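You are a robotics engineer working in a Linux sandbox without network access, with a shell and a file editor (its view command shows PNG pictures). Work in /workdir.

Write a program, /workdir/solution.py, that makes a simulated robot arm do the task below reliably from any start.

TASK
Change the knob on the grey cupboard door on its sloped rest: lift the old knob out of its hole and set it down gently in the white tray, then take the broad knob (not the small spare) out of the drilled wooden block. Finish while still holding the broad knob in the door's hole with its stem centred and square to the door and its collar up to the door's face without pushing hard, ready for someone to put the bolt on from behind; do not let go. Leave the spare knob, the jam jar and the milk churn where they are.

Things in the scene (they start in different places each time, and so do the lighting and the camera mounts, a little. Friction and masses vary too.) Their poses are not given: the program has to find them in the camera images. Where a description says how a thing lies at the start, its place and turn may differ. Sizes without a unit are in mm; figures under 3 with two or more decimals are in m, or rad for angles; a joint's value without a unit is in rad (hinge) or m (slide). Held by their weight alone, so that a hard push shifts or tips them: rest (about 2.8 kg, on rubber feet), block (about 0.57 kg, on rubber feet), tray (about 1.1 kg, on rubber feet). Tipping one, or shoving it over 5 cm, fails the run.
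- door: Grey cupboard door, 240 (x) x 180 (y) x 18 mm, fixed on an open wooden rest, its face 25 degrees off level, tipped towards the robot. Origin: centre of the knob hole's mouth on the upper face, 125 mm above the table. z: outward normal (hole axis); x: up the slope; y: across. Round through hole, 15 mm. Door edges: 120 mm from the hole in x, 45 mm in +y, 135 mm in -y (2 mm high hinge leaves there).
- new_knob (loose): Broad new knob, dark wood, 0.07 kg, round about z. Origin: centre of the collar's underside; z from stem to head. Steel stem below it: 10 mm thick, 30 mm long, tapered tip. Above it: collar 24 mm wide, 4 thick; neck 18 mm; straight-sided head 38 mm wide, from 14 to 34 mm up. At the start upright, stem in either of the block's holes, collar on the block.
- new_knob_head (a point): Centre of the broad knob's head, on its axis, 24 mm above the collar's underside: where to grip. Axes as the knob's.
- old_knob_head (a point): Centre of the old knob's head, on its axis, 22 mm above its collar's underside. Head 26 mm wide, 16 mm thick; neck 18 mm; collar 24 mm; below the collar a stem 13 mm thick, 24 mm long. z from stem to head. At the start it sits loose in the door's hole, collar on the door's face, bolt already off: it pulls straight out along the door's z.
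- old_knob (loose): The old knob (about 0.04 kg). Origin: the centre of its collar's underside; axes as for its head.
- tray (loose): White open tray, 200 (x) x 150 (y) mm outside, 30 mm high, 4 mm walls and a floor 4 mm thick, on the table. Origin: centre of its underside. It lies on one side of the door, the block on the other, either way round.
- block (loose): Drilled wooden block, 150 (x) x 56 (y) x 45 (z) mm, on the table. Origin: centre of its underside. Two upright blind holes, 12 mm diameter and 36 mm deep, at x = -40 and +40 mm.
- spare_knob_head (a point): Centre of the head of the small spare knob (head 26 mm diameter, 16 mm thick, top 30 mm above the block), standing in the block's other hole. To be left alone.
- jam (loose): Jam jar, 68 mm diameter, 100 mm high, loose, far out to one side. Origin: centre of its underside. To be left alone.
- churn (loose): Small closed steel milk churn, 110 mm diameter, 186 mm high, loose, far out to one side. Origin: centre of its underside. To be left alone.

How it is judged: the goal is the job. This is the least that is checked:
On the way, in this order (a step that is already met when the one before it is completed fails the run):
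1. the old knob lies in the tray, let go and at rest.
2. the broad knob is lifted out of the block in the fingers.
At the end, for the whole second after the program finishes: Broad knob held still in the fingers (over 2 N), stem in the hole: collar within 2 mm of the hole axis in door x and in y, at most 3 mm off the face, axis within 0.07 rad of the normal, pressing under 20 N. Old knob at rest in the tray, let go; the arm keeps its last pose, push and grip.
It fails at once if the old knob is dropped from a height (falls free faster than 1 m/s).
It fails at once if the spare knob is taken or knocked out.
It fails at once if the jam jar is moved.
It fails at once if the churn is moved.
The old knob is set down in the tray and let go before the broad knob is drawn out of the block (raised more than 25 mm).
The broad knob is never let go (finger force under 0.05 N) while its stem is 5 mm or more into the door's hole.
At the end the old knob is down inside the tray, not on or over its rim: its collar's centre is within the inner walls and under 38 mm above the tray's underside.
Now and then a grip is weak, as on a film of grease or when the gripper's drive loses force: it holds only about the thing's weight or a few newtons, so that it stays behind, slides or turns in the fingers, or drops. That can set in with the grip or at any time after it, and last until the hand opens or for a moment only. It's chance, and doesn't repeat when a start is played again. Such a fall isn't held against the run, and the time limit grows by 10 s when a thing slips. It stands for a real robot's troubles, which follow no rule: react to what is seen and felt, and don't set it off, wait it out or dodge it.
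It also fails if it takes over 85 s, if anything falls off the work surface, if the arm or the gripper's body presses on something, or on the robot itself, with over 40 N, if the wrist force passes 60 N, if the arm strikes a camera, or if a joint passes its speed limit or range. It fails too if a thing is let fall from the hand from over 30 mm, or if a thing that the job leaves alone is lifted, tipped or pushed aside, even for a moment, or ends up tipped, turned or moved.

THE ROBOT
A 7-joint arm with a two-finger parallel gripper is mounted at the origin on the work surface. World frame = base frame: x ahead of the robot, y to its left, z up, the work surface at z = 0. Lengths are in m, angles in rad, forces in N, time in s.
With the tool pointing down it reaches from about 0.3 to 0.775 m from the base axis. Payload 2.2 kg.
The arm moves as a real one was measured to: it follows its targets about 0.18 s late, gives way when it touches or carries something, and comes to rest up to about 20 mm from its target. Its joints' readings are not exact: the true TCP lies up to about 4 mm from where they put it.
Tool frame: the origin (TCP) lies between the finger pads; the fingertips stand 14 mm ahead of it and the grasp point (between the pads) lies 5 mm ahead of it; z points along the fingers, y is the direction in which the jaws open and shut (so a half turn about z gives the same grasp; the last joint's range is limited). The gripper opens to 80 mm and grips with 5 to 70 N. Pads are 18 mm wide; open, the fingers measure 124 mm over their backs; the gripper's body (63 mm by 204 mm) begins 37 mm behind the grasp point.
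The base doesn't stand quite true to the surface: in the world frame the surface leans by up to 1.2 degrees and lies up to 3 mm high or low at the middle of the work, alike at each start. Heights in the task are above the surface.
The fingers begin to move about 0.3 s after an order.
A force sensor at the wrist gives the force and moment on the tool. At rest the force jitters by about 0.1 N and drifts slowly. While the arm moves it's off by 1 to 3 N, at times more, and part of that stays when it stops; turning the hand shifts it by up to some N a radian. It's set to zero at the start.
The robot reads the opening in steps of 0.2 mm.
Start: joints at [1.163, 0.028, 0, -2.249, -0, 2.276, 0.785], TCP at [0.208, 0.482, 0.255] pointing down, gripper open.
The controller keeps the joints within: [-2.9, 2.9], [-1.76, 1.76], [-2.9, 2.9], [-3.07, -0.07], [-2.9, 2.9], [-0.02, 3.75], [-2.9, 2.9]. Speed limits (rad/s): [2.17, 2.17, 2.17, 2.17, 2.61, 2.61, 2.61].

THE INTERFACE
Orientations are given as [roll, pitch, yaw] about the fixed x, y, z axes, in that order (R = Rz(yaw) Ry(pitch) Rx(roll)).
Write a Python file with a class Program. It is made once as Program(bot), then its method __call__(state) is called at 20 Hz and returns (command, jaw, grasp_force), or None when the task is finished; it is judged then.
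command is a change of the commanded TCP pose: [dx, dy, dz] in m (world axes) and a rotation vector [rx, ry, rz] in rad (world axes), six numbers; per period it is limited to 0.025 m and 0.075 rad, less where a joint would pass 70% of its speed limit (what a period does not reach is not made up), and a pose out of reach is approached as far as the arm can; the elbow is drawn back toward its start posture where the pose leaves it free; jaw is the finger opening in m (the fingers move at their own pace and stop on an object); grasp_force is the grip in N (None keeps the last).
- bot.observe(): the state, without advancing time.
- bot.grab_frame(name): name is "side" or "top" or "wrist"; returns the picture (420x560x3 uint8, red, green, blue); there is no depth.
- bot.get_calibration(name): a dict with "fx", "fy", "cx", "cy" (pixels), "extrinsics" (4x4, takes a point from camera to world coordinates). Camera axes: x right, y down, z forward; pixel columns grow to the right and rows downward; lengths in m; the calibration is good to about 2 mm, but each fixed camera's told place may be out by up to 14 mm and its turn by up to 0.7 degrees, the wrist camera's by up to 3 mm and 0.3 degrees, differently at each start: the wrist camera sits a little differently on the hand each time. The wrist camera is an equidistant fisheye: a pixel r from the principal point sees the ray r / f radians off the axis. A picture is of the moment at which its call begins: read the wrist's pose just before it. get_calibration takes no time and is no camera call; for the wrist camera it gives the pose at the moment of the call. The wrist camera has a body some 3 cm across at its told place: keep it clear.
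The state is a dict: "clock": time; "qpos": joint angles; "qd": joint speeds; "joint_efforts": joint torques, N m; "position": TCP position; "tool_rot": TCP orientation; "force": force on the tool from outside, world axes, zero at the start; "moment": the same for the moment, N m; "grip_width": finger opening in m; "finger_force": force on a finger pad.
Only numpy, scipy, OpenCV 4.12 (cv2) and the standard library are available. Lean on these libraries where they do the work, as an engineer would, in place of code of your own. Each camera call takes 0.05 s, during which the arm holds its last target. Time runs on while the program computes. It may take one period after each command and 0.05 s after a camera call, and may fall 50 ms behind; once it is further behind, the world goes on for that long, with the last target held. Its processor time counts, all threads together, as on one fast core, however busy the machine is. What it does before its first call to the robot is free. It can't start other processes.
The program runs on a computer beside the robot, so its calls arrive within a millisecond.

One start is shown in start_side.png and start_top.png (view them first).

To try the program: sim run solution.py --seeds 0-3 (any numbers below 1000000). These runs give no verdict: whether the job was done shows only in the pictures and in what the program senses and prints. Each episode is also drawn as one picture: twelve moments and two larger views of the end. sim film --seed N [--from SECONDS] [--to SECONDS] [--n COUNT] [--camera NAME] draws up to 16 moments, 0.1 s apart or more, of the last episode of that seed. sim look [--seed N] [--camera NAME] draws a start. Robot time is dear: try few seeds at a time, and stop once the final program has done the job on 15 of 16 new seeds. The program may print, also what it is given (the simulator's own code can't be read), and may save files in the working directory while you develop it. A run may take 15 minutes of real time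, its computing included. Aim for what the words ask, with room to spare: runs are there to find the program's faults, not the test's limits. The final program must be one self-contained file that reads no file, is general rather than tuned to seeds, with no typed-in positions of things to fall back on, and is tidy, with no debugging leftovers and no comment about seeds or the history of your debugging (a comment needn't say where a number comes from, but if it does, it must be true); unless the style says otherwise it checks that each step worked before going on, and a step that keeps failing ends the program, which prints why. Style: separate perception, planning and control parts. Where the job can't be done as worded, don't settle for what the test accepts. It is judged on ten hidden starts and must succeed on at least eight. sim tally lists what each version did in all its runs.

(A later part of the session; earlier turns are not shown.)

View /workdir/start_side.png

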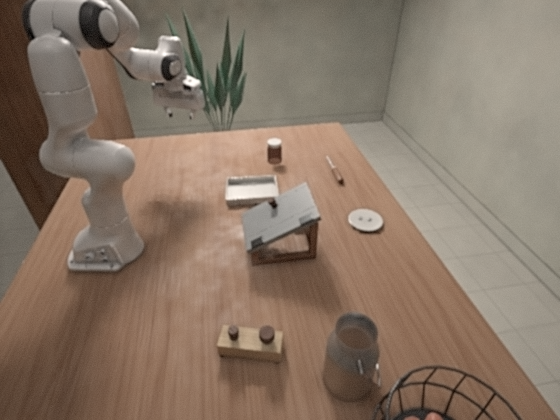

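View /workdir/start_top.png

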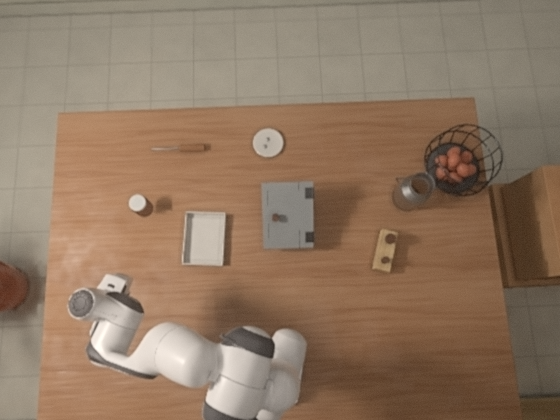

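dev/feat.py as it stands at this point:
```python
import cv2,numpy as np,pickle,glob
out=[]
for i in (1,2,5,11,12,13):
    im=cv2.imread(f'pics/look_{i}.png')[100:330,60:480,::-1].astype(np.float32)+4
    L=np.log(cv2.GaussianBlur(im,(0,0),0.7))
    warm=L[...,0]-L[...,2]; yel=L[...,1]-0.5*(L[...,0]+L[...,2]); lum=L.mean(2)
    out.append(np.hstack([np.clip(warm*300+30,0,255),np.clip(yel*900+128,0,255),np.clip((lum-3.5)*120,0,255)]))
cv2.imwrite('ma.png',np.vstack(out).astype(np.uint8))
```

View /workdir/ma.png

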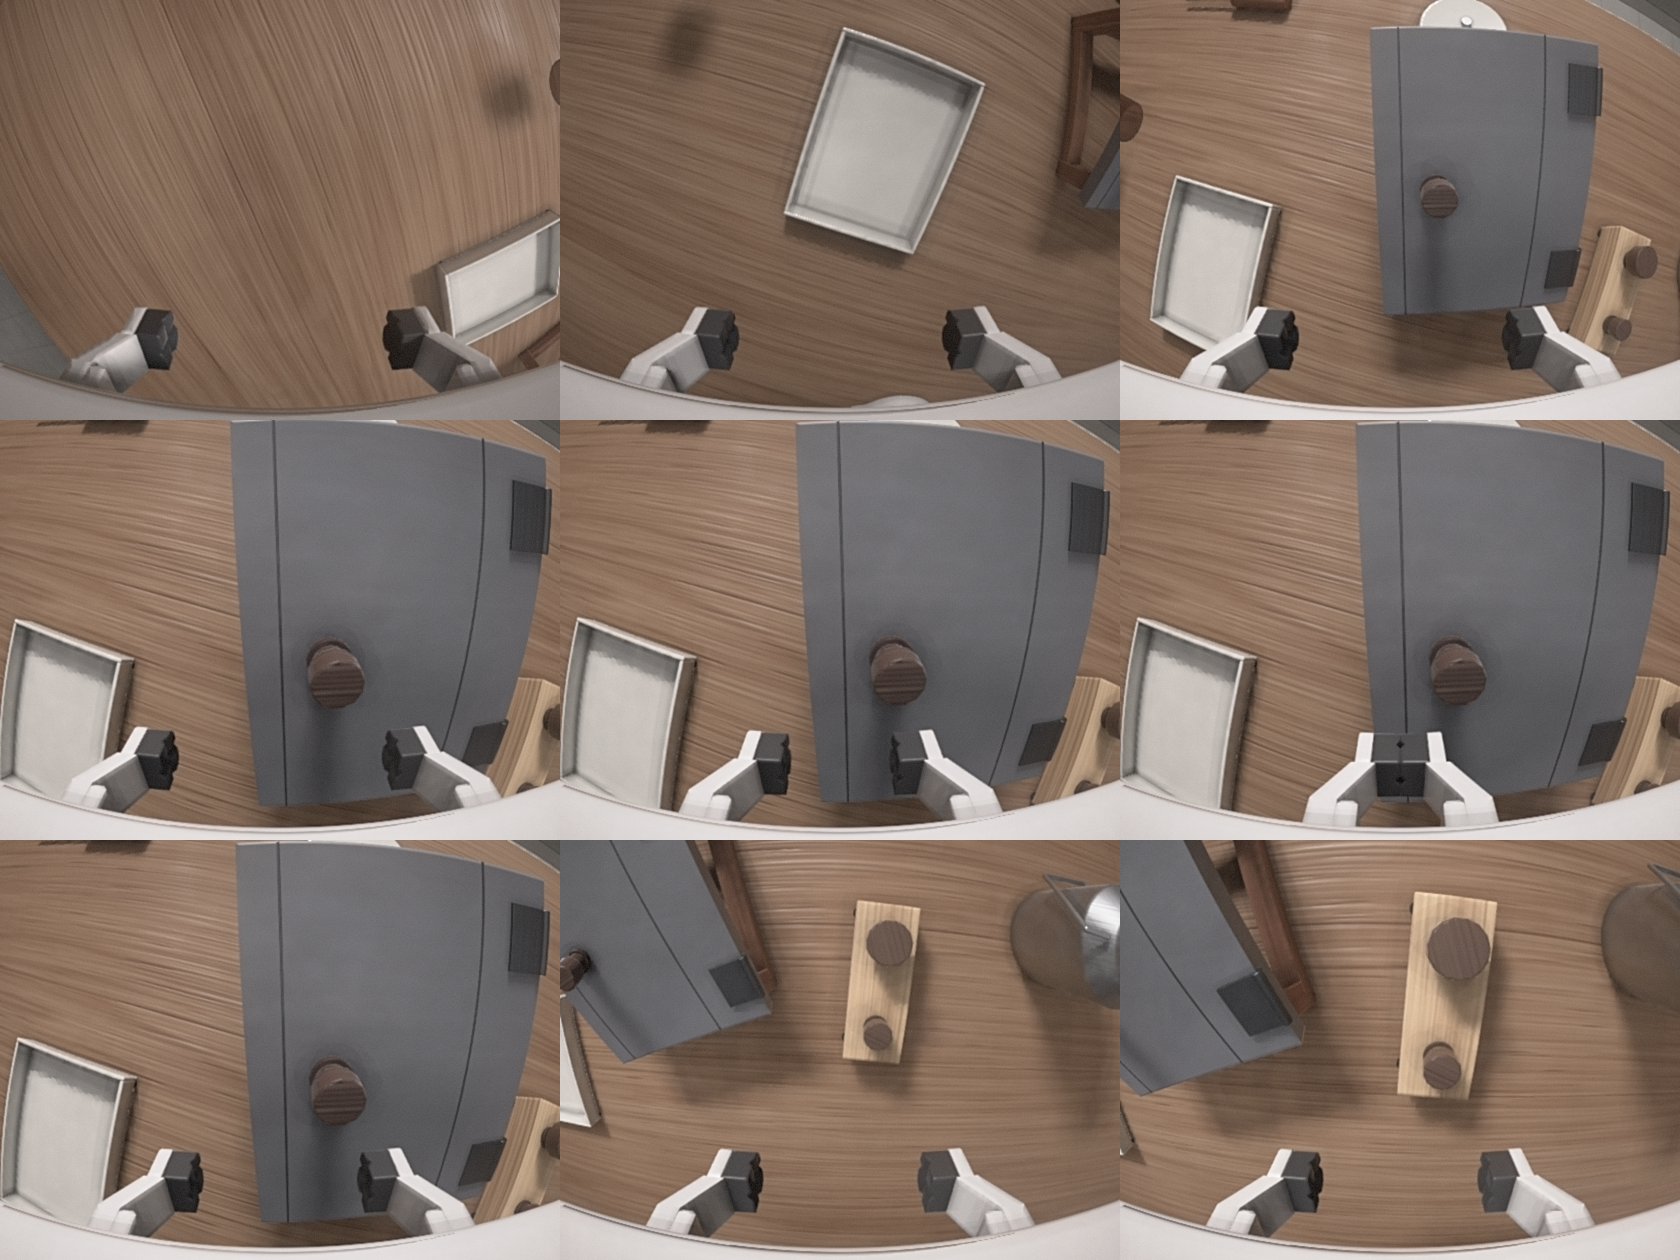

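```bash
cd /workdir; cat > dev/kin.py <<'E'
import numpy as np
from scipy.spatial.transform import Rotation as Rot
DH=[(0,.333,0),(0,0,-np.pi/2),(0,.316,np.pi/2),(.0825,0,np.pi/2),(-.0825,.384,-np.pi/2),(0,0,np.pi/2),(.088,0,np.pi/2)]
def fk(q,L=0.2104):
    T=np.eye(4); O=[];Z=[]
    for (a,d,al),t in zip(DH,q):
        ca,sa,c,s=np.cos(al),np.sin(al),np.cos(t),np.sin(t)
        T=T@np.array([[c,-s,0,a],[s*ca,c*ca,-sa,-d*sa],[s*sa,c*sa,ca,d*ca],[0,0,0,1]]); O.append(T[:3,3]);Z.append(T[:3,2])
    E=np.eye(4);E[:3,:3]=Rot.from_euler('z',-np.pi/4).as_matrix();E[2,3]=L;T=T@E
    O=np.array(O);Z=np.array(Z)
    return T,np.vstack([np.cross(Z,T[:3,3]-O).T,Z.T])
E
cat > dev/ident.py <<'E'
import sys; sys.path.insert(0,'dev')
from kin import *; import pickle,cv2
np.set_printoptions(precision=4,suppress=True,linewidth=200)
log,pics=pickle.load(open('data/probe1.pkl','rb'))
for i in (0,100,400):
    st=log[i][0];T,J=fk(st['qpos']); print(T[:3,:3].T@(st['position']-T[:3,3]),(Rot.from_matrix(T[:3,:3]).inv()*Rot.from_euler('xyz',st['tool_rot'])).as_rotvec())
for tag,st,c,im in pics[2:6]+pics[-2:]:
    T=np.eye(4);T[:3,:3]=Rot.from_euler('xyz',st['tool_rot']).as_matrix();T[:3,3]=st['position'];H=np.linalg.inv(T)@c['extrinsics'];print(tag,H[:3,3],Rot.from_matrix(H[:3,:3]).as_rotvec())
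q0=np.array([1.163,0.028,0,-2.249,0,2.276,0.785]); qc=q0.copy(); T,_=fk(qc); p=T[:3,3].copy();R=Rot.from_matrix(T[:3,:3])
QC=[]
for st,c,_,_ in log:
    p=p+c[:3];R=Rot.from_rotvec(c[3:])*R
    for k in range(3):
        T,J=fk(qc);e=np.r_[p-T[:3,3],(R*Rot.from_matrix(T[:3,:3]).inv()).as_rotvec()];Jp=np.linalg.pinv(J)
        qc=qc+Jp@e+(k==0)*0.05*(np.eye(7)-Jp@J)@(q0-qc)
    QC.append(qc)
QC=np.array(QC);t=np.array([l[0]['clock'] for l in log]);Q=np.array([l[0]['qpos'] for l in log]);TAU=np.array([l[0]['joint_efforts'] for l in log])
img=np.full((7*190,1800,3),255,np.uint8)
for j in range(7):
    y0=j*190+95; cv2.line(img,(0,y0),(1800,y0),(200,200,200))
    for s in range(25): cv2.line(img,(s*72,y0-3),(s*72,y0+3),0)
    k=np.searchsorted(t,10); 
    for y,col in (((QC[:,j]-Q[k,j])*3000,(0,0,255)),((Q[:,j]-Q[k,j])*3000,(255,0,0)),((TAU[:,j]-TAU[k,j])*25,(0,160,0))):
        cv2.polylines(img,[np.c_[(t-4)*130,y0-np.clip(y,-94,94)].astype(np.int32)],False,col)
cv2.imwrite('ma.png',img)
print(Q[::40]);print(QC[::40])
E
python3 dev/ident.py
```

View /workdir/ma.png

```text
[ 0.     -0.     -0.0048] [0. 0. 0.]
[-0.     -0.     -0.0048] [0. 0. 0.]
[ 0.     -0.     -0.0048] [0. 0. 0.]
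start [ 0.0827 -0.0021 -0.0779] [-0.2982 -0.3006  1.5506]
tray [ 0.0827 -0.0021 -0.0779] [-0.2982 -0.3006  1.5506]
door150 [ 0.0827 -0.0021 -0.0779] [-0.2982 -0.3006  1.5505]
door150b [ 0.0827 -0.0021 -0.0779] [-0.2982 -0.3006  1.5506]
block260 [ 0.0827 -0.0021 -0.0779] [-0.2982 -0.3006  1.5505]
block190 [ 0.0827 -0.0021 -0.0779] [-0.2982 -0.3006  1.5505]
[[ 1.1629  0.0323  0.0001 -2.2493  0.      2.2766  0.7854]
 [ 0.7525 -0.1143 -0.2093 -2.3888 -0.0245  2.2766  1.0305]
 [ 0.4403 -0.1434 -0.4434 -2.5768  0.1942  2.8575  0.3464]
 [ 0.2801 -0.1187 -0.2779 -2.5598  0.278   2.859   0.2694]
 [ 0.1152  0.1525 -0.0409 -2.4422  0.6386  2.9976 -0.0136]
 [ 0.013   0.1525  0.0601 -2.4422  0.6151  3.0042 -0.0136]
 [-0.0437  0.151   0.1093 -2.4422  0.5951  3.0051 -0.0134]
 [-0.0511  0.1395  0.1127 -2.4577  0.5283  3.0051  0.0728]
 [-0.0617  0.1395  0.127  -2.4577  0.5277  3.0063  0.0753]
 [-0.0717  0.1395  0.1365 -2.4577  0.5236  3.0065  0.0784]
 [-0.3059  0.0458 -0.0862 -2.2162  0.0602  2.3352  0.314 ]
 [-0.3578  0.2878 -0.0716 -2.0774  0.0161  2.3355  0.3481]]
[[ 1.1617  0.026  -0.0014 -2.2513  0.      2.2763  0.7867]
 [ 0.8294 -0.1385 -0.2868 -2.3901 -0.0524  2.2619  1.0636]
 [ 0.6662 -0.1633 -0.6882 -2.5745  0.0844  2.8696  0.4091]
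 [ 0.6655 -0.1364 -0.6844 -2.5481  0.143   2.8672  0.3505]
 [ 0.4325  0.1445 -0.3508 -2.4341  0.7929  2.9673 -0.1492]
 [ 0.3959  0.1344 -0.3122 -2.4456  0.7587  2.9754 -0.1204]
 [ 0.3968  0.134  -0.3197 -2.4401  0.7478  2.9681 -0.1146]
 [ 0.4237  0.1185 -0.3435 -2.4632  0.687   2.9745 -0.0307]
 [ 0.4145  0.1236 -0.3326 -2.4593  0.697   2.9784 -0.0383]
 [ 0.4131  0.1235 -0.3311 -2.4594  0.6965  2.9785 -0.0379]
 [ 0.2975  0.1786 -0.7507 -2.0779  0.1483  2.2151  0.2611]
 [ 0.1669  0.338  -0.6174 -2.072   0.2418  2.3183  0.2074]]
```

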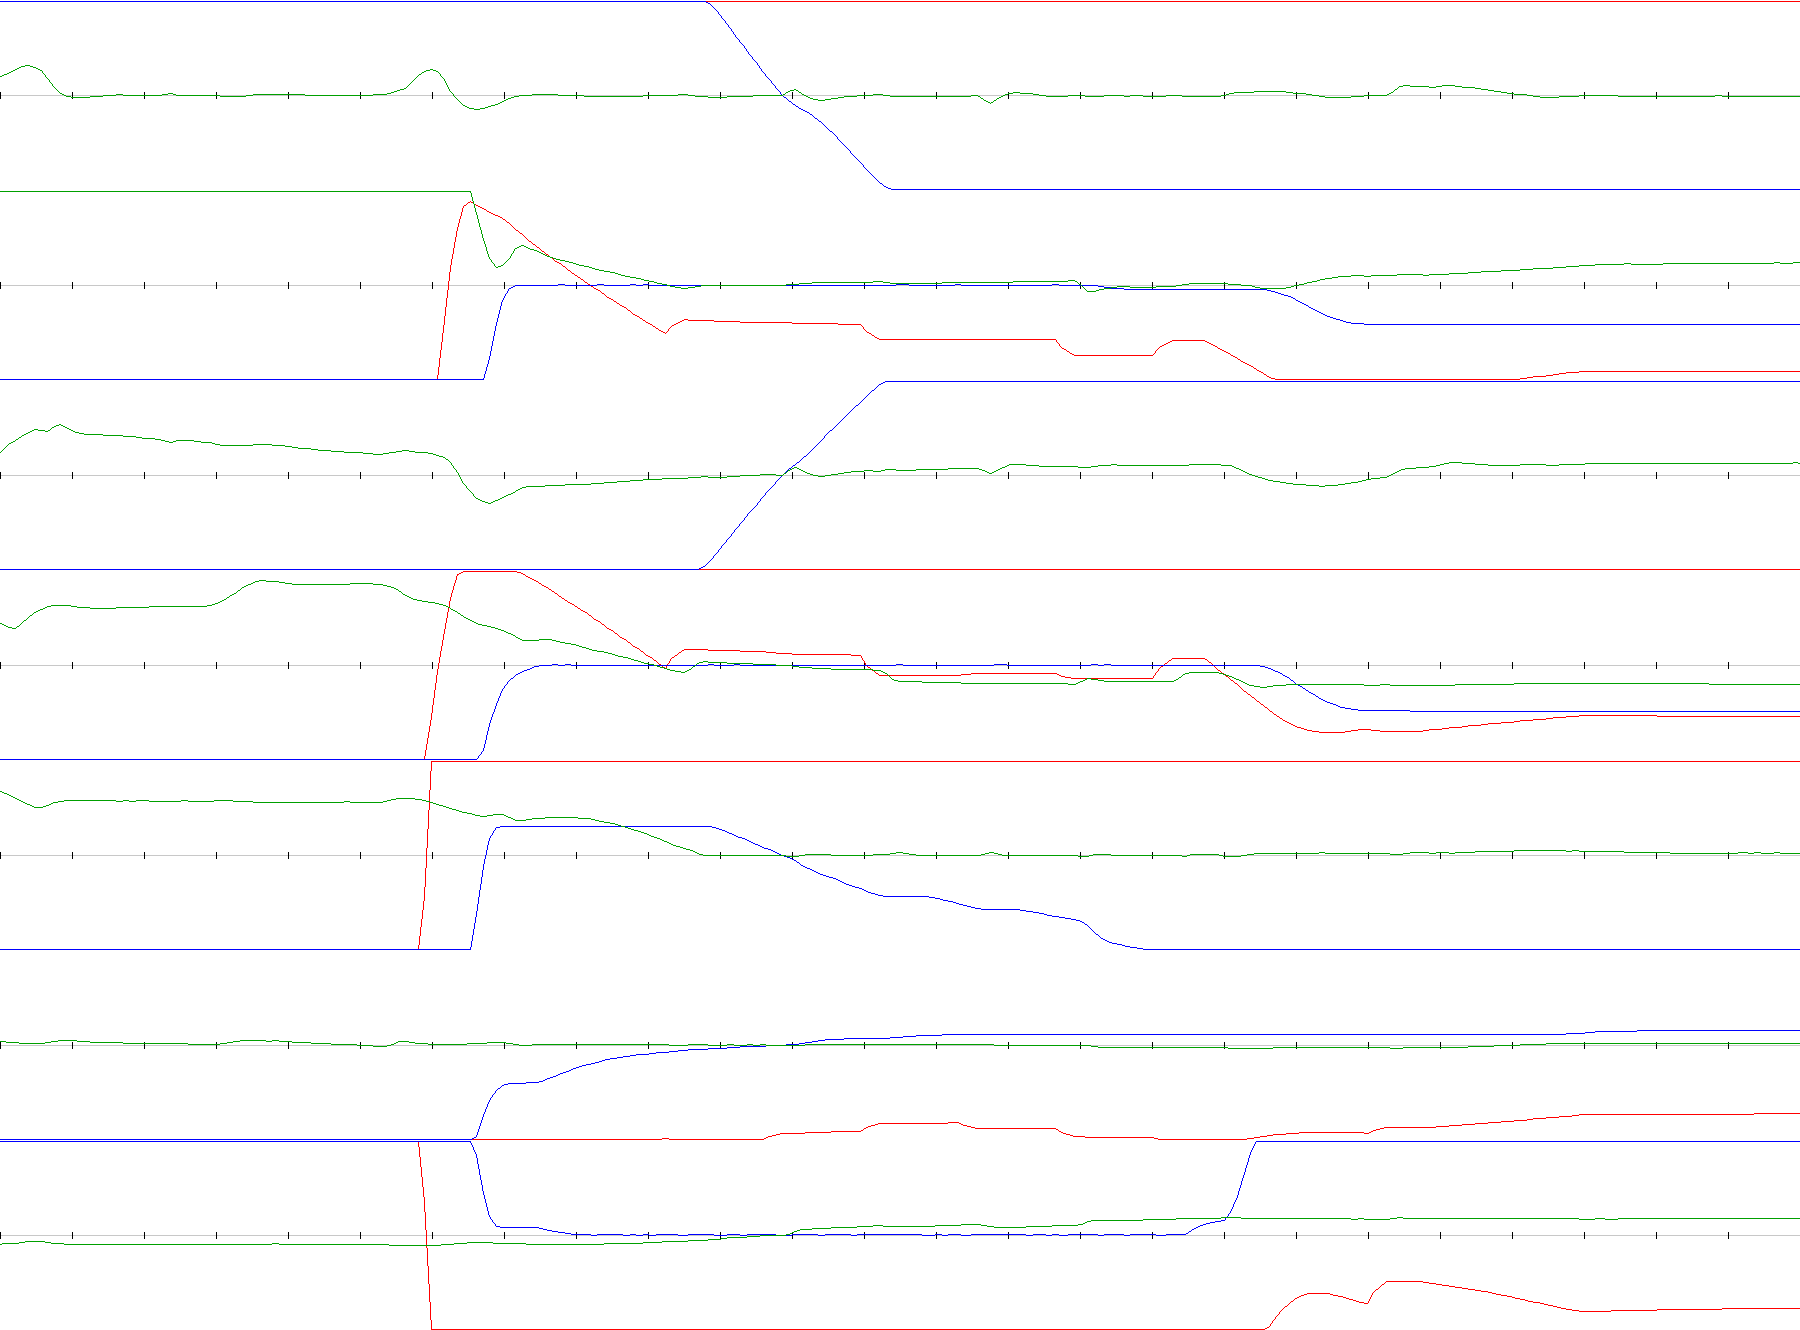

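```bash
cd /workdir; which gcc cc g++; cat > dev/ident2.py <<'E'
import sys; sys.path.insert(0,'dev')
from kin import *; import pickle,cv2
from scipy.optimize import least_squares
np.set_printoptions(precision=3,suppress=True,linewidth=200)
log,pics=pickle.load(open('data/probe1.pkl','rb'))
L=0.2056
t=np.array([l[0]['clock'] for l in log]);Q=np.array([l[0]['qpos'] for l in log]);QD=np.array([l[0]['qd'] for l in log]);TAU=np.array([l[0]['joint_efforts'] for l in log])
q0=np.array([1.163,0.028,0,-2.249,0,2.276,0.785])
def cmd(k,W):
    qc=q0.copy(); T,_=fk(qc,L); p=T[:3,3].copy();R=Rot.from_matrix(T[:3,:3]);QC=[]
    for st,c,_,_ in log:
        p=p+c[:3];R=Rot.from_rotvec(c[3:])*R
        for i in range(2):
            T,J=fk(qc,L);e=np.r_[p-T[:3,3],(R*Rot.from_matrix(T[:3,:3]).inv()).as_rotvec()];Jp=np.linalg.pinv(J)
            qc=qc+Jp@e+(i==0)*k*(np.eye(7)-Jp@J)@(W*(q0-qc))
        QC.append(qc)
    return np.array(QC)
for W in ([0,1,1,1,1,1,0],[0,1,1,1,1,1,1],[0,0,1,0,0,0,0],[0,0,1,0,1,0,0]):
  for k in (0.01,0.02,0.04,0.08):
    QC=cmd(k,np.array(W)); print(W,k,np.sqrt(((QC[:-4]-Q[4:])**2).mean(0)))
print(QD[200:215])
E
python3 dev/ident2.py
```

```text
[0, 1, 1, 1, 1, 1, 0] 0.01 [0.238 0.028 0.237 0.024 0.085 0.024 0.062]
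[0, 1, 1, 1, 1, 1, 0] 0.02 [0.08  0.028 0.082 0.025 0.031 0.018 0.032]
[0, 1, 1, 1, 1, 1, 0] 0.04 [0.037 0.028 0.034 0.026 0.03  0.017 0.035]
[0, 1, 1, 1, 1, 1, 0] 0.08 [0.105 0.028 0.102 0.026 0.051 0.018 0.048]
[0, 1, 1, 1, 1, 1, 1] 0.01 [0.192 0.028 0.192 0.025 0.072 0.023 0.055]
[0, 1, 1, 1, 1, 1, 1] 0.02 [0.104 0.028 0.102 0.026 0.05  0.019 0.048]
[0, 1, 1, 1, 1, 1, 1] 0.04 [0.182 0.027 0.17  0.029 0.091 0.02  0.078]
[0, 1, 1, 1, 1, 1, 1] 0.08 [0.255 0.025 0.239 0.031 0.129 0.022 0.105]
[0, 0, 1, 0, 0, 0, 0] 0.01 [0.304 0.027 0.301 0.024 0.106 0.027 0.076]
[0, 0, 1, 0, 0, 0, 0] 0.02 [0.16  0.028 0.159 0.024 0.053 0.02  0.041]
[0, 0, 1, 0, 0, 0, 0] 0.04 [0.095 0.028 0.096 0.024 0.031 0.018 0.03 ]
[0, 0, 1, 0, 0, 0, 0] 0.08 [0.123 0.028 0.124 0.024 0.044 0.018 0.039]
[0, 0, 1, 0, 1, 0, 0] 0.01 [0.225 0.028 0.223 0.025 0.081 0.024 0.06 ]
[0, 0, 1, 0, 1, 0, 0] 0.02 [0.071 0.028 0.073 0.025 0.031 0.018 0.034]
[0, 0, 1, 0, 1, 0, 0] 0.04 [0.063 0.028 0.057 0.026 0.04  0.017 0.042]
[0, 0, 1, 0, 1, 0, 0] 0.08 [0.126 0.028 0.12  0.027 0.063 0.018 0.056]
[[-0.04  -0.001  0.041 -0.    -0.002  0.002  0.   ]
 [-0.038 -0.001  0.038  0.    -0.002  0.003 -0.001]
 [-0.038 -0.001  0.037 -0.001 -0.002  0.003  0.001]
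 [-0.035 -0.001  0.037  0.001 -0.003  0.002  0.   ]
 [-0.035  0.001  0.035  0.    -0.009  0.002 -0.003]
 [-0.034  0.     0.035  0.001 -0.009  0.002 -0.001]
 [-0.035  0.     0.03   0.001 -0.009  0.001 -0.002]
 [-0.036 -0.001  0.034  0.001 -0.009 -0.001 -0.001]
 [-0.035 -0.     0.031 -0.001 -0.012  0.002 -0.   ]
 [-0.032 -0.     0.033 -0.001 -0.007 -0.001  0.   ]
 [-0.028 -0.001  0.028 -0.    -0.01   0.002  0.002]
 [-0.025  0.     0.02  -0.    -0.002  0.001 -0.001]
 [-0.036  0.001  0.028  0.002  0.003  0.001 -0.001]
 [-0.047 -0.     0.029 -0.     0.002 -0.001  0.002]
 [-0.046  0.002  0.028  0.001 -0.001  0.002  0.001]]
which: no gcc in (/usr/local/sbin:/usr/local/bin:/usr/sbin:/usr/bin:/sbin:/bin)
which: no cc in (/usr/local/sbin:/usr/local/bin:/usr/sbin:/usr/bin:/sbin:/bin)
which: no g++ in (/usr/local/sbin:/usr/local/bin:/usr/sbin:/usr/bin:/sbin:/bin)
```

```bash
cd /workdir; cat > dev/model.py <<'E'
from kin import *
L=0.2056
q0=np.array([1.163,0.028,0,-2.249,0,2.276,0.785]); W=np.array([0,1,1,1,1,1,0])
MASS=[4.97,.65,3.23,3.59,1.23,1.67,1.6]
COM=[(0,0,-.05),(0,-.03,0),(.028,.039,-.067),(-.053,.104,.027),(-.012,.041,-.038),(.06,-.014,-.01),(0,0,.12)]
def mass(q):
    T=np.eye(4);O=[];Z=[];M=np.zeros((7,7))
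    for i,((a,d,al),t) in enumerate(zip(DH,q)):
        ca,sa,c,s=np.cos(al),np.sin(al),np.cos(t),np.sin(t)
        T=T@np.array([[c,-s,0,a],[s*ca,c*ca,-sa,-d*sa],[s*sa,c*sa,ca,d*ca],[0,0,0,1]]); O.append(T[:3,3]);Z.append(T[:3,2])
        Jv=np.zeros((3,7));Jw=np.zeros((3,7));Jv[:,:i+1]=np.cross(Z,T[:3,:3]@COM[i]+T[:3,3]-np.array(O)).T;Jw[:,:i+1]=np.array(Z).T
        M+=MASS[i]*Jv.T@Jv+0.004*MASS[i]*Jw.T@Jw
    return M
def ikstep(qc,p,R,k=0.034):
    for i in range(2):
        T,J=fk(qc,L);e=np.r_[p-T[:3,3],(R*Rot.from_matrix(T[:3,:3]).inv()).as_rotvec()];Jp=np.linalg.pinv(J)
        qc=qc+Jp@e+(i==0)*k*(np.eye(7)-Jp@J)@(W*(q0-qc))
    return qc
X0=np.r_[np.log([40,30,50,25,35,25,10]),np.log([4,6,5,5,3,2,1]),np.log([.6,1,.6,.8,.4,.5,.3]),np.log([400,15,37,2,.1,.06,.034])]
def step(x,q,v,qc,J,M,dt):
    P=np.exp(x);Kq,Dq,f=P[:7],P[7:14],P[14:21];kx,kr,dx,dr,arm=P[21:26]
    K=np.diag(Kq)+J.T@(np.array([kx]*3+[kr]*3)[:,None]*J);D=np.diag(Dq)+J.T@(np.array([dx]*3+[dr]*3)[:,None]*J)
    M=M+arm*np.eye(7)
    A=M/dt+D+K*dt*0.5;b=M@v/dt+K@(qc-q)
    v=v.copy()
    for _ in range(5):
        for i in range(7):
            r=b[i]-A[i]@v+A[i,i]*v[i]; v[i]=(r-f[i] if r>f[i] else r+f[i] if r<-f[i] else 0)/A[i,i]
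    return q+v*dt,v
E
cat > dev/ident3.py <<'E'
import os; os.environ['OPENBLAS_NUM_THREADS']='1'
import sys; sys.path.insert(0,'dev')
from model import *; import pickle,cv2,functools
from scipy.optimize import least_squares
from multiprocessing import Pool
np.set_printoptions(precision=3,suppress=True,linewidth=200)
log,pics=pickle.load(open('data/probe1.pkl','rb'))
t=np.array([l[0]['clock'] for l in log]);Q=np.array([l[0]['qpos'] for l in log])
@functools.lru_cache(8)
def cmd(k):
    qc=q0.copy(); T,_=fk(qc,L); p=T[:3,3].copy();R=Rot.from_matrix(T[:3,:3]);QC=[]
    for st,c,_,_ in log:
        p=p+c[:3];R=Rot.from_rotvec(c[3:])*R;qc=ikstep(qc,p,R,k);QC.append(qc)
    return np.array(QC)
dt=0.025;tt=np.arange(0.6,t[-1],dt);QI=np.array([np.interp(tt,t,Q[:,j]) for j in range(7)]).T
JJ=[fk(q,L)[1] for q in QI];MM=[mass(q) for q in QI]
def res(x,full=False):
    QC=cmd(float(np.exp(x[27])));C=np.array([np.interp(tt+dt/2-np.exp(x[26]),t,QC[:,j]) for j in range(7)]).T
    q=Q[0].copy();v=np.zeros(7);E=[]
    for i in range(len(tt)):
        E.append(JJ[i]@(q-QI[i]));q,v=step(x,q,v,C[i],JJ[i],MM[i],dt)
    E=np.array(E)[::2]*[1e3,1e3,1e3,200,200,200]
    return E if full else np.r_[E.ravel(),(x-X0)*2]
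if __name__=='__main__':
    pool=Pool(4)
    def jac(x):
        R=pool.map(res,[x]+[x+0.02*e for e in np.eye(len(x))]);return (np.array(R[1:])-R[0]).T/0.02
    print(np.sqrt((res(X0,True)**2).mean(0)))
    r=least_squares(res,X0,jac,max_nfev=25,loss='soft_l1');print(np.exp(r.x));E=res(r.x,True);print(np.sqrt((E**2).mean(0)),np.sqrt((E[90:350]**2).mean(0)));np.save('data/armx.npy',r.x)
E
time python3 dev/ident3.py
```

```text
[3.257 5.659 5.623 0.924 1.716 2.572]
[ 56.703  16.88  157.603  91.766  28.388  10.867   8.869   5.72    0.679  20.611  20.099   3.226   0.837   1.141   0.941   1.425   1.302   1.497   0.666   0.344   0.421 224.317  11.621  24.027
   1.72    0.083   0.096   0.035]
[1.524 0.783 5.723 0.897 0.604 0.409] [1.667 0.421 4.855 0.94  0.617 0.387]

real	0m24.308s
user	1m4.401s
sys	0m0.261s
```

```bash
cd /workdir; sed -i 's/\.06,\.034\])\]/.06,.034]),np.zeros(7)]/' dev/model.py; sed -i 's/b=M@v\/dt+K@(qc-q)/b=M@v\/dt+K@(qc-q+0.01*x[28:35])/' dev/model.py; time python3 dev/ident3.py; python3 -c "
import sys; sys.path.insert(0,'dev')
from ident3 import *
x=np.load('data/armx.npy');print(x[28:],fk(q0,L)[0][:3,3]);print(res(x,True)[::12].round(1))"
```

```text
[3.257 5.659 5.623 0.924 1.716 2.572]
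[ 47.993  32.759  77.595   9.808  40.307  55.45    8.774   4.623   6.204   5.686   2.677   4.094   5.841   0.932   0.494   0.984   0.935   0.791   0.923   0.988   0.392 350.208   8.945  34.587
   1.273   0.039   0.111   0.034   2.29    2.626   0.729   0.569   0.768   4.227   1.699]
[0.634 0.48  0.506 0.197 0.388 0.232] [0.341 0.293 0.272 0.141 0.308 0.166]
[ 0.829  0.965 -0.316 -0.565 -0.264  1.442  0.53 ] [0.208 0.482 0.254]
[[-0.  -0.  -0.  -0.   0.   0. ]
 [-1.6  0.6 -0.  -0.   0.   0.8]
 [-1.4 -0.6  0.5  0.4  0.1 -0.2]
 [-1.6 -0.1  0.9  0.4 -0.1  0.2]
 [-1.1 -0.6  1.   0.3 -0.3  0. ]
 [ 0.1  0.3  0.2 -0.   0.2 -0.3]
 [ 0.3  0.4  0.2 -0.2 -0.3  0.2]
 [ 0.3  0.7  0.2 -0.2 -0.3  0. ]
 [ 0.2  0.6  0.2 -0.2 -0.3 -0. ]
 [ 0.6  0.2  0.5 -0.2 -0.4 -0.1]
 [ 0.9  0.3  0.5 -0.2 -0.3 -0.1]
 [ 1.1 -0.1 -0.4 -0.3 -0.6 -0.5]
 [ 0.1 -0.3  0.8  0.1 -0.1  0.2]
 [ 0.1  0.1  0.4 -0.  -0.   0.2]
 [-0.  -0.2  0.3 -0.   0.2  0.1]
 [-0.2 -0.6  0.1  0.2  0.3 -0.3]
 [-0.1 -0.1  0.2  0.2  0.2 -0.1]
 [-0.1 -0.2  0.2  0.1  0.2 -0.1]
 [-0.1 -0.4  0.2  0.   0.2 -0. ]
 [-0.1 -0.3  0.2  0.   0.3 -0. ]
 [-0.1 -0.2 -0.  -0.1  0.3  0.2]
 [-0.1 -0.2 -0.1 -0.1  0.4  0. ]
 [-0.1 -0.1 -0.1  0.   0.4 -0.1]
 [ 0.   0.  -0.1 -0.   0.4  0. ]
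 [ 0.1  0.1 -0.1  0.   0.4 -0.1]
 [ 0.1  0.3 -0.   0.   0.4  0. ]
 [ 0.2 -0.1  0.   0.   0.3 -0.1]
 [ 0.2 -0.1  0.1  0.   0.2 -0.1]
 [ 0.2 -0.1  0.1 -0.   0.2 -0.1]
 [ 0.2 -0.1  0.1 -0.   0.3 -0.1]
 [ 0.2 -0.1  0.  -0.   0.3 -0.1]
 [ 0.1 -0.1 -0.  -0.   0.3 -0.1]
 [ 0.1 -0.1  0.6 -0.1  0.1 -0.1]
 [-0.7 -0.3 -2.8 -0.5  0.8 -0.2]
 [-1.  -2.1 -0.5 -0.3 -0.1 -0.6]
 [ 0.2 -0.1 -0.1 -0.   0.1 -0.2]
 [-0.2  0.2 -0.6 -0.1  0.6  0.1]
 [-0.5  0.2 -1.4  0.1  0.9  0.2]
 [ 0.4  0.5 -0.1  0.1  0.5  0.3]
 [ 1.3  0.5 -0.6  0.   0.3  0.5]]

real	0m26.624s
user	1m15.139s
sys	0m0.187s
```

```bash
cd /workdir; cat > dev/tune.py <<'E'
import os; os.environ['OPENBLAS_NUM_THREADS']='1'
import sys; sys.path.insert(0,'dev')
from model import *
from multiprocessing import Pool
import itertools
np.set_printoptions(precision=2,suppress=True,linewidth=200)
XF=np.load('data/armx.npy')
KQ=np.array([45,32,65,20,38,35,9.]);KX=np.array([350]*3+[10]*3);FR=np.array([.55,1,.85,.85,.85,.8,.38])
def diff(a,b): return np.r_[a[0]-b[0],(a[1]*b[1].inv()).as_rotvec()]
def add(a,d): return a[0]+d[:3],Rot.from_rotvec(d[3:])*a[1]
class Ctl:
    def __init__(s,pose,P): s.P=P; s.hist=[pose]*4; s.exp=pose; s.I=np.zeros(6); s.u=np.zeros(6); s.s=np.zeros(7); s.n=0
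    def __call__(s,ref,pose,q,qd):
        P=s.P; s.n+=1
        ff=diff(ref,s.hist[-1]); s.exp=add(s.exp,0.38*diff(s.hist[-2],s.exp)); s.hist=s.hist[1:]+[ref]
        e=diff(s.exp,pose); J=fk(q,L)[1]; Jp=np.linalg.pinv(J)
        v=Jp@ff/0.05; dq=Jp@e
        null=(qd-Jp@J@qd)
        if P['mode']==0: tgt=np.tanh((v+P['kn']*null)/0.01+dq/P['tol']); s.s=tgt
        if P['mode']==1: s.s=np.clip(s.s+np.clip(((v+P['kn']*null)/0.01+dq/P['tol'])*P['rate'],-1,1),-1,1)
        C=J@np.linalg.inv(np.diag(KQ)+J.T@(KX[:,None]*J))
        sp=np.linalg.norm(diff(ref,s.exp)*[1,1,1,.2,.2,.2])
        s.I+=P['ki']*0.05*e/(1+(sp/0.015)**2)
        u=C@(FR*(P['a']*s.s+P['d']*(1 if s.n%4<2 else -1)*np.array([1,1,1,-1,1,1,1])))+s.I+P['kp']*e/(1+(sp/0.03)**2)
        c=ff+u-s.u; s.u=u; return c
def trial(a):
    P,seed=a; rng=np.random.default_rng(seed); x=XF.copy(); x[:26]+=rng.normal(0,.12,26); x[14:21]+=rng.normal(0,.15,7); x[28:]=rng.normal(0,.7,7)
    if seed%2: x[3]=np.log(25);x[10]=np.log(5);x[5]=np.log(25);x[12]=np.log(2.5)
    qc=q0.copy();T,_=fk(qc,L);pc=(T[:3,3].copy(),Rot.from_matrix(T[:3,:3]));q=qc.copy();v=np.zeros(7);C=Ctl(pc,P);H=[qc]*4
    tilt=0.436*(seed%4<2);R=Rot.from_euler('z',rng.uniform(-.4,.4))*Rot.from_euler('y',-tilt)*Rot.from_euler('x',np.pi);n=-R.apply([0,0,1])
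    g=np.array([rng.uniform(.42,.62),rng.uniform(-.1,.1)*(1 if tilt else 3.5),.15 if tilt else .07]);dd=R.apply([rng.normal()*.0015,rng.normal()*.0015,0])
    segs=[(g+.1*n,2,0),(g+.1*n,.6,0),(g+.03*n,.8,0),(g+.03*n,.5,0),(g,.8,1),(g,.6,0),(g,.8,2),(g+.045*n,1.2,3),(g+.045*n,.5,0),(g+.045*n+dd,.2,0),(g+.045*n+dd,.6,0),(g+.045*n+dd,.3,4),(g+dd,1.5,5),(g+dd,.6,0),(g+dd,1,6)]
    ref=pc;out=np.zeros(7);ang=0
    for p,Tm,tag in segs:
        r0=ref;d=diff((p,R),r0);N=round(Tm*20)
        for i in range(1,N+1):
            u=i/N;ref=add(r0,d*u*u*(3-2*u));T,J=fk(q,L);pose=(T[:3,3],Rot.from_matrix(T[:3,:3]))
            c=C(ref,pose,q,v+rng.normal(0,.001,7));pc=add(pc,c);qc=ikstep(qc,*pc);H=H[1:]+[qc];M=mass(q)
            for w in (.05,.55): q,v=step(x,q,v,H[-3]+(w-.0)*(H[-2]-H[-3]),J,M,0.025)
            e=pose[0]-p;out[tag]=max(out[tag],np.linalg.norm(e-(e@n)*n)*1e3)
            if tag in(3,5,6): ang=max(ang,np.linalg.norm(np.cross(diff(pose,(p,R))[3:],n)))
    out[0]=ang*1e3
    return out
if __name__=='__main__':
    pool=Pool(4);B=dict(mode=0,a=0,tol=.002,ki=2.5,kp=0,d=0,kn=0,rate=.3)
    for ch in eval(sys.argv[1]):
        P={**B,**ch};R=np.array(pool.map(trial,[(P,s) for s in range(12)]));print(ch,R.mean(0),R.max(0),flush=True)
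E
time python3 dev/tune.py "[{},dict(kp=1,ki=4),dict(kp=1.5,ki=6),dict(a=.7),dict(a=.7,kp=.5,ki=3,tol=.004),dict(a=.7,kp=.7,ki=4,tol=.008),dict(a=.7,kp=.5,ki=3,tol=.004,kn=1),dict(a=.8,mode=1,tol=.004,kp=.5),dict(a=.8,mode=1,tol=.004,kp=.5,kn=1),dict(a=.8,mode=1,tol=.01,kp=1,ki=3),dict(d=1),dict(d=1.5,kp=.5,ki=3)]"
```

```text
{} [15.17  3.5   2.64  4.35  2.37  3.82  2.33] [28.66  5.98  4.36  6.14  3.96  6.39  4.05]
{'kp': 1, 'ki': 4} [10.82  4.17  2.11  2.44  0.88  2.69  1.44] [20.7   6.78  3.71  5.52  2.13  5.09  2.67]
{'kp': 1.5, 'ki': 6} [1001.6     9.23   24.07   60.64  204.18  315.08  363.94] [3112.82   20.73   98.4   367.35 1081.3  1238.48 1211.78]
{'a': 0.7} [10.94  2.53  1.66  2.68  0.86  2.67  1.13] [20.38  4.74  4.29  4.27  1.67  5.84  3.31]
{'a': 0.7, 'kp': 0.5, 'ki': 3, 'tol': 0.004} [9.67 2.8  1.45 2.25 0.67 2.28 0.93] [17.36  5.7   3.31  3.78  1.54  4.35  2.58]
{'a': 0.7, 'kp': 0.7, 'ki': 4, 'tol': 0.008} [9.57 3.27 1.53 1.76 0.72 2.02 0.9 ] [17.18  6.48  3.03  3.15  1.71  3.15  2.41]
{'a': 0.7, 'kp': 0.5, 'ki': 3, 'tol': 0.004, 'kn': 1} [9.25 2.54 1.12 2.24 0.64 2.21 0.83] [16.92  4.75  3.43  3.77  1.51  4.04  2.39]
{'a': 0.8, 'mode': 1, 'tol': 0.004, 'kp': 0.5} [7.69 2.92 2.   2.   0.89 1.88 1.31] [13.14  5.25  3.85  3.28  1.25  4.73  2.96]
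{'a': 0.8, 'mode': 1, 'tol': 0.004, 'kp': 0.5, 'kn': 1} [6.87 2.65 1.38 1.48 0.58 1.76 0.93] [13.59  4.69  3.12  1.86  1.61  4.55  2.3 ]
{'a': 0.8, 'mode': 1, 'tol': 0.01, 'kp': 1, 'ki': 3} [7.51 3.17 1.89 1.84 0.89 1.47 1.25] [12.79  5.22  3.28  3.28  1.98  3.74  2.31]
{'d': 1} [9.31 4.01 2.55 3.99 2.14 2.79 2.78] [14.44  6.12  4.32  7.08  4.07  6.65  4.02]
{'d': 1.5, 'kp': 0.5, 'ki': 3} [9.04 4.18 2.36 3.75 0.95 3.03 2.12] [22.12  7.03  3.34 13.58  1.91  4.97  3.11]

real	0m11.418s
user	0m43.598s
sys	0m0.086s
```

```bash
cd /workdir; sed -i "s/(v+P\['kn'\]\*null)\/0.01/(v+P['kn']*null)\/P['v0']/g; s/(sp\/0.015)/(sp\/P['sp'])/; s/0.38\*diff/P['al']*diff/" dev/tune.py; cat > dev/tune2.py <<'E'
from tune import *
pool=Pool(4);B=dict(a=.8,tol=.005,ki=2.5,kp=.6,kn=1,rate=.3,v0=.01,sp=.015,al=.38);K=list(B);m=np.log(list(B.values()));sg=np.array([.15,.6,.4,.4,.3,.5,.6,.5,.15]);rng=np.random.default_rng(0)
for it in range(9):
    X=m+sg*rng.normal(size=(16,9));c=[]
    for x in X:
        P={**dict(zip(K,np.exp(x))),'mode':1,'d':0};R=np.array(pool.map(trial,[(P,s+it*12) for s in range(12)]));c.append(np.sqrt((R**2).mean(0))@[.05,.3,1,1.5,1,1,1])
    o=np.argsort(c)[:5];m=X[o].mean(0);sg=.75*sg+.25*X[o].std(0);print(np.sort(c)[[0,8]],dict(zip(K,np.exp(m).round(4).tolist())),flush=True)
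P={**dict(zip(K,np.exp(m))),'mode':1,'d':0};R=np.array(pool.map(trial,[(P,s) for s in range(24)]));print(R.mean(0),R.max(0))
E
time python3 dev/tune2.py
```

```text
[ 8.41 10.4 ] {'a': 0.7614, 'tol': 0.0074, 'ki': 2.6674, 'kp': 0.7129, 'kn': 0.9586, 'rate': 0.4152, 'v0': 0.0087, 'sp': 0.0147, 'al': 0.3635}
[10.76 13.81] {'a': 0.7738, 'tol': 0.0072, 'ki': 2.3455, 'kp': 0.6637, 'kn': 1.0483, 'rate': 0.3449, 'v0': 0.0067, 'sp': 0.0137, 'al': 0.3397}
[7.93 8.66] {'a': 0.883, 'tol': 0.005, 'ki': 2.7864, 'kp': 0.6423, 'kn': 1.0685, 'rate': 0.3733, 'v0': 0.0053, 'sp': 0.0152, 'al': 0.2978}
[11.52 26.67] {'a': 0.8983, 'tol': 0.0052, 'ki': 2.6495, 'kp': 0.6268, 'kn': 1.0736, 'rate': 0.548, 'v0': 0.0057, 'sp': 0.0155, 'al': 0.3058}
[8.51 9.93] {'a': 0.8781, 'tol': 0.0056, 'ki': 2.9291, 'kp': 0.5732, 'kn': 1.3334, 'rate': 0.6069, 'v0': 0.0056, 'sp': 0.0165, 'al': 0.3311}
[14.05 24.08] {'a': 0.8613, 'tol': 0.0046, 'ki': 2.6086, 'kp': 0.5778, 'kn': 1.4633, 'rate': 0.4388, 'v0': 0.0041, 'sp': 0.0114, 'al': 0.3315}
[ 9.46 10.43] {'a': 0.8179, 'tol': 0.0029, 'ki': 2.3641, 'kp': 0.5481, 'kn': 1.179, 'rate': 0.5044, 'v0': 0.0043, 'sp': 0.0131, 'al': 0.3058}
[8.36 8.78] {'a': 0.8154, 'tol': 0.0031, 'ki': 2.4571, 'kp': 0.524, 'kn': 1.2086, 'rate': 0.5363, 'v0': 0.0049, 'sp': 0.0152, 'al': 0.3228}
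[10.81 11.46] {'a': 0.8016, 'tol': 0.0032, 'ki': 2.6279, 'kp': 0.5405, 'kn': 1.1602, 'rate': 0.3517, 'v0': 0.0058, 'sp': 0.0158, 'al': 0.3169}
[7.85 2.35 1.09 2.04 0.49 1.61 0.72] [33.64  4.94  3.18 13.05  2.85  3.28  2.24]

real	2m16.137s
user	8m47.302s
sys	0m0.384s
```

```bash
cd /workdir; python3 -c "
import pickle,cv2,numpy as np
log,pics=pickle.load(open('data/probe1.pkl','rb'));D={p[0]:p[3][...,::-1] for p in pics}
z=lambda im,x,y,w,h,k:cv2.resize(im[y:y+h,x:x+w],None,fx=k,fy=k,interpolation=cv2.INTER_CUBIC)
a=np.hstack([z(D['start'],90,290,100,100,6),z(D['start'],370,290,100,100,6),z(D['jaw0.0'],230,290,100,100,6)])
b=np.hstack([z(D['door70'],285,200,100,100,6),z(D['block190'],290,55,100,100,6),z(D['block190'],270,175,100,100,6)])
cv2.imwrite('ma.png',np.clip(np.vstack([a,b])*1.3,0,255).astype(np.uint8))"
```

View /workdir/ma.png

```bash
cd /workdir; for s in $(seq 2 25); do sim look --seed $s --camera wrist; done | sed -n '1p;$p'; python3 -c "
import cv2,numpy as np
I=[cv2.imread(f'pics/look_{i}.png')[280:400,80:480] for i in range(51,75)]
cv2.imwrite('mb.png',np.vstack([np.hstack(I[i:i+4]) for i in range(0,24,4)]))"
```

View /workdir/mb.png

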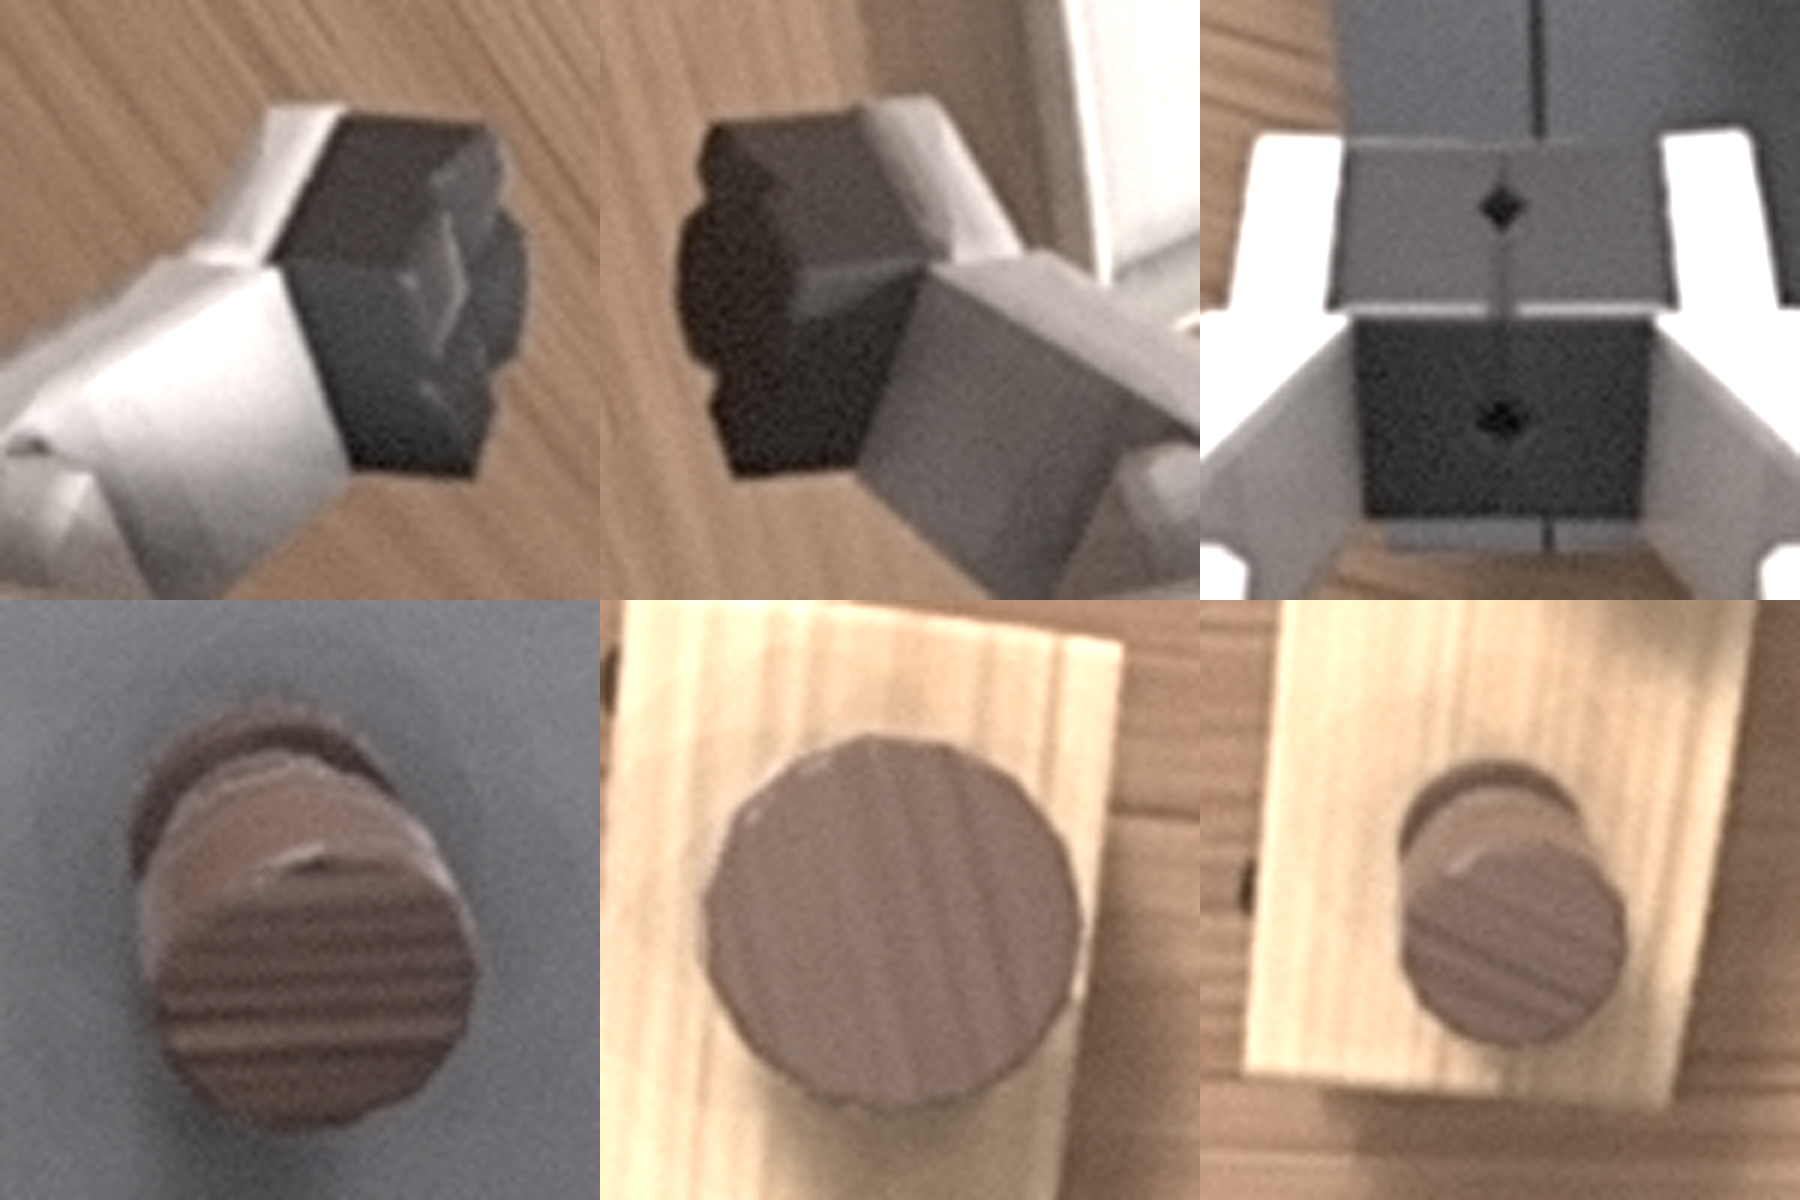

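```text
picture: /workdir/pics/look_51.png
picture: /workdir/pics/look_74.png
```

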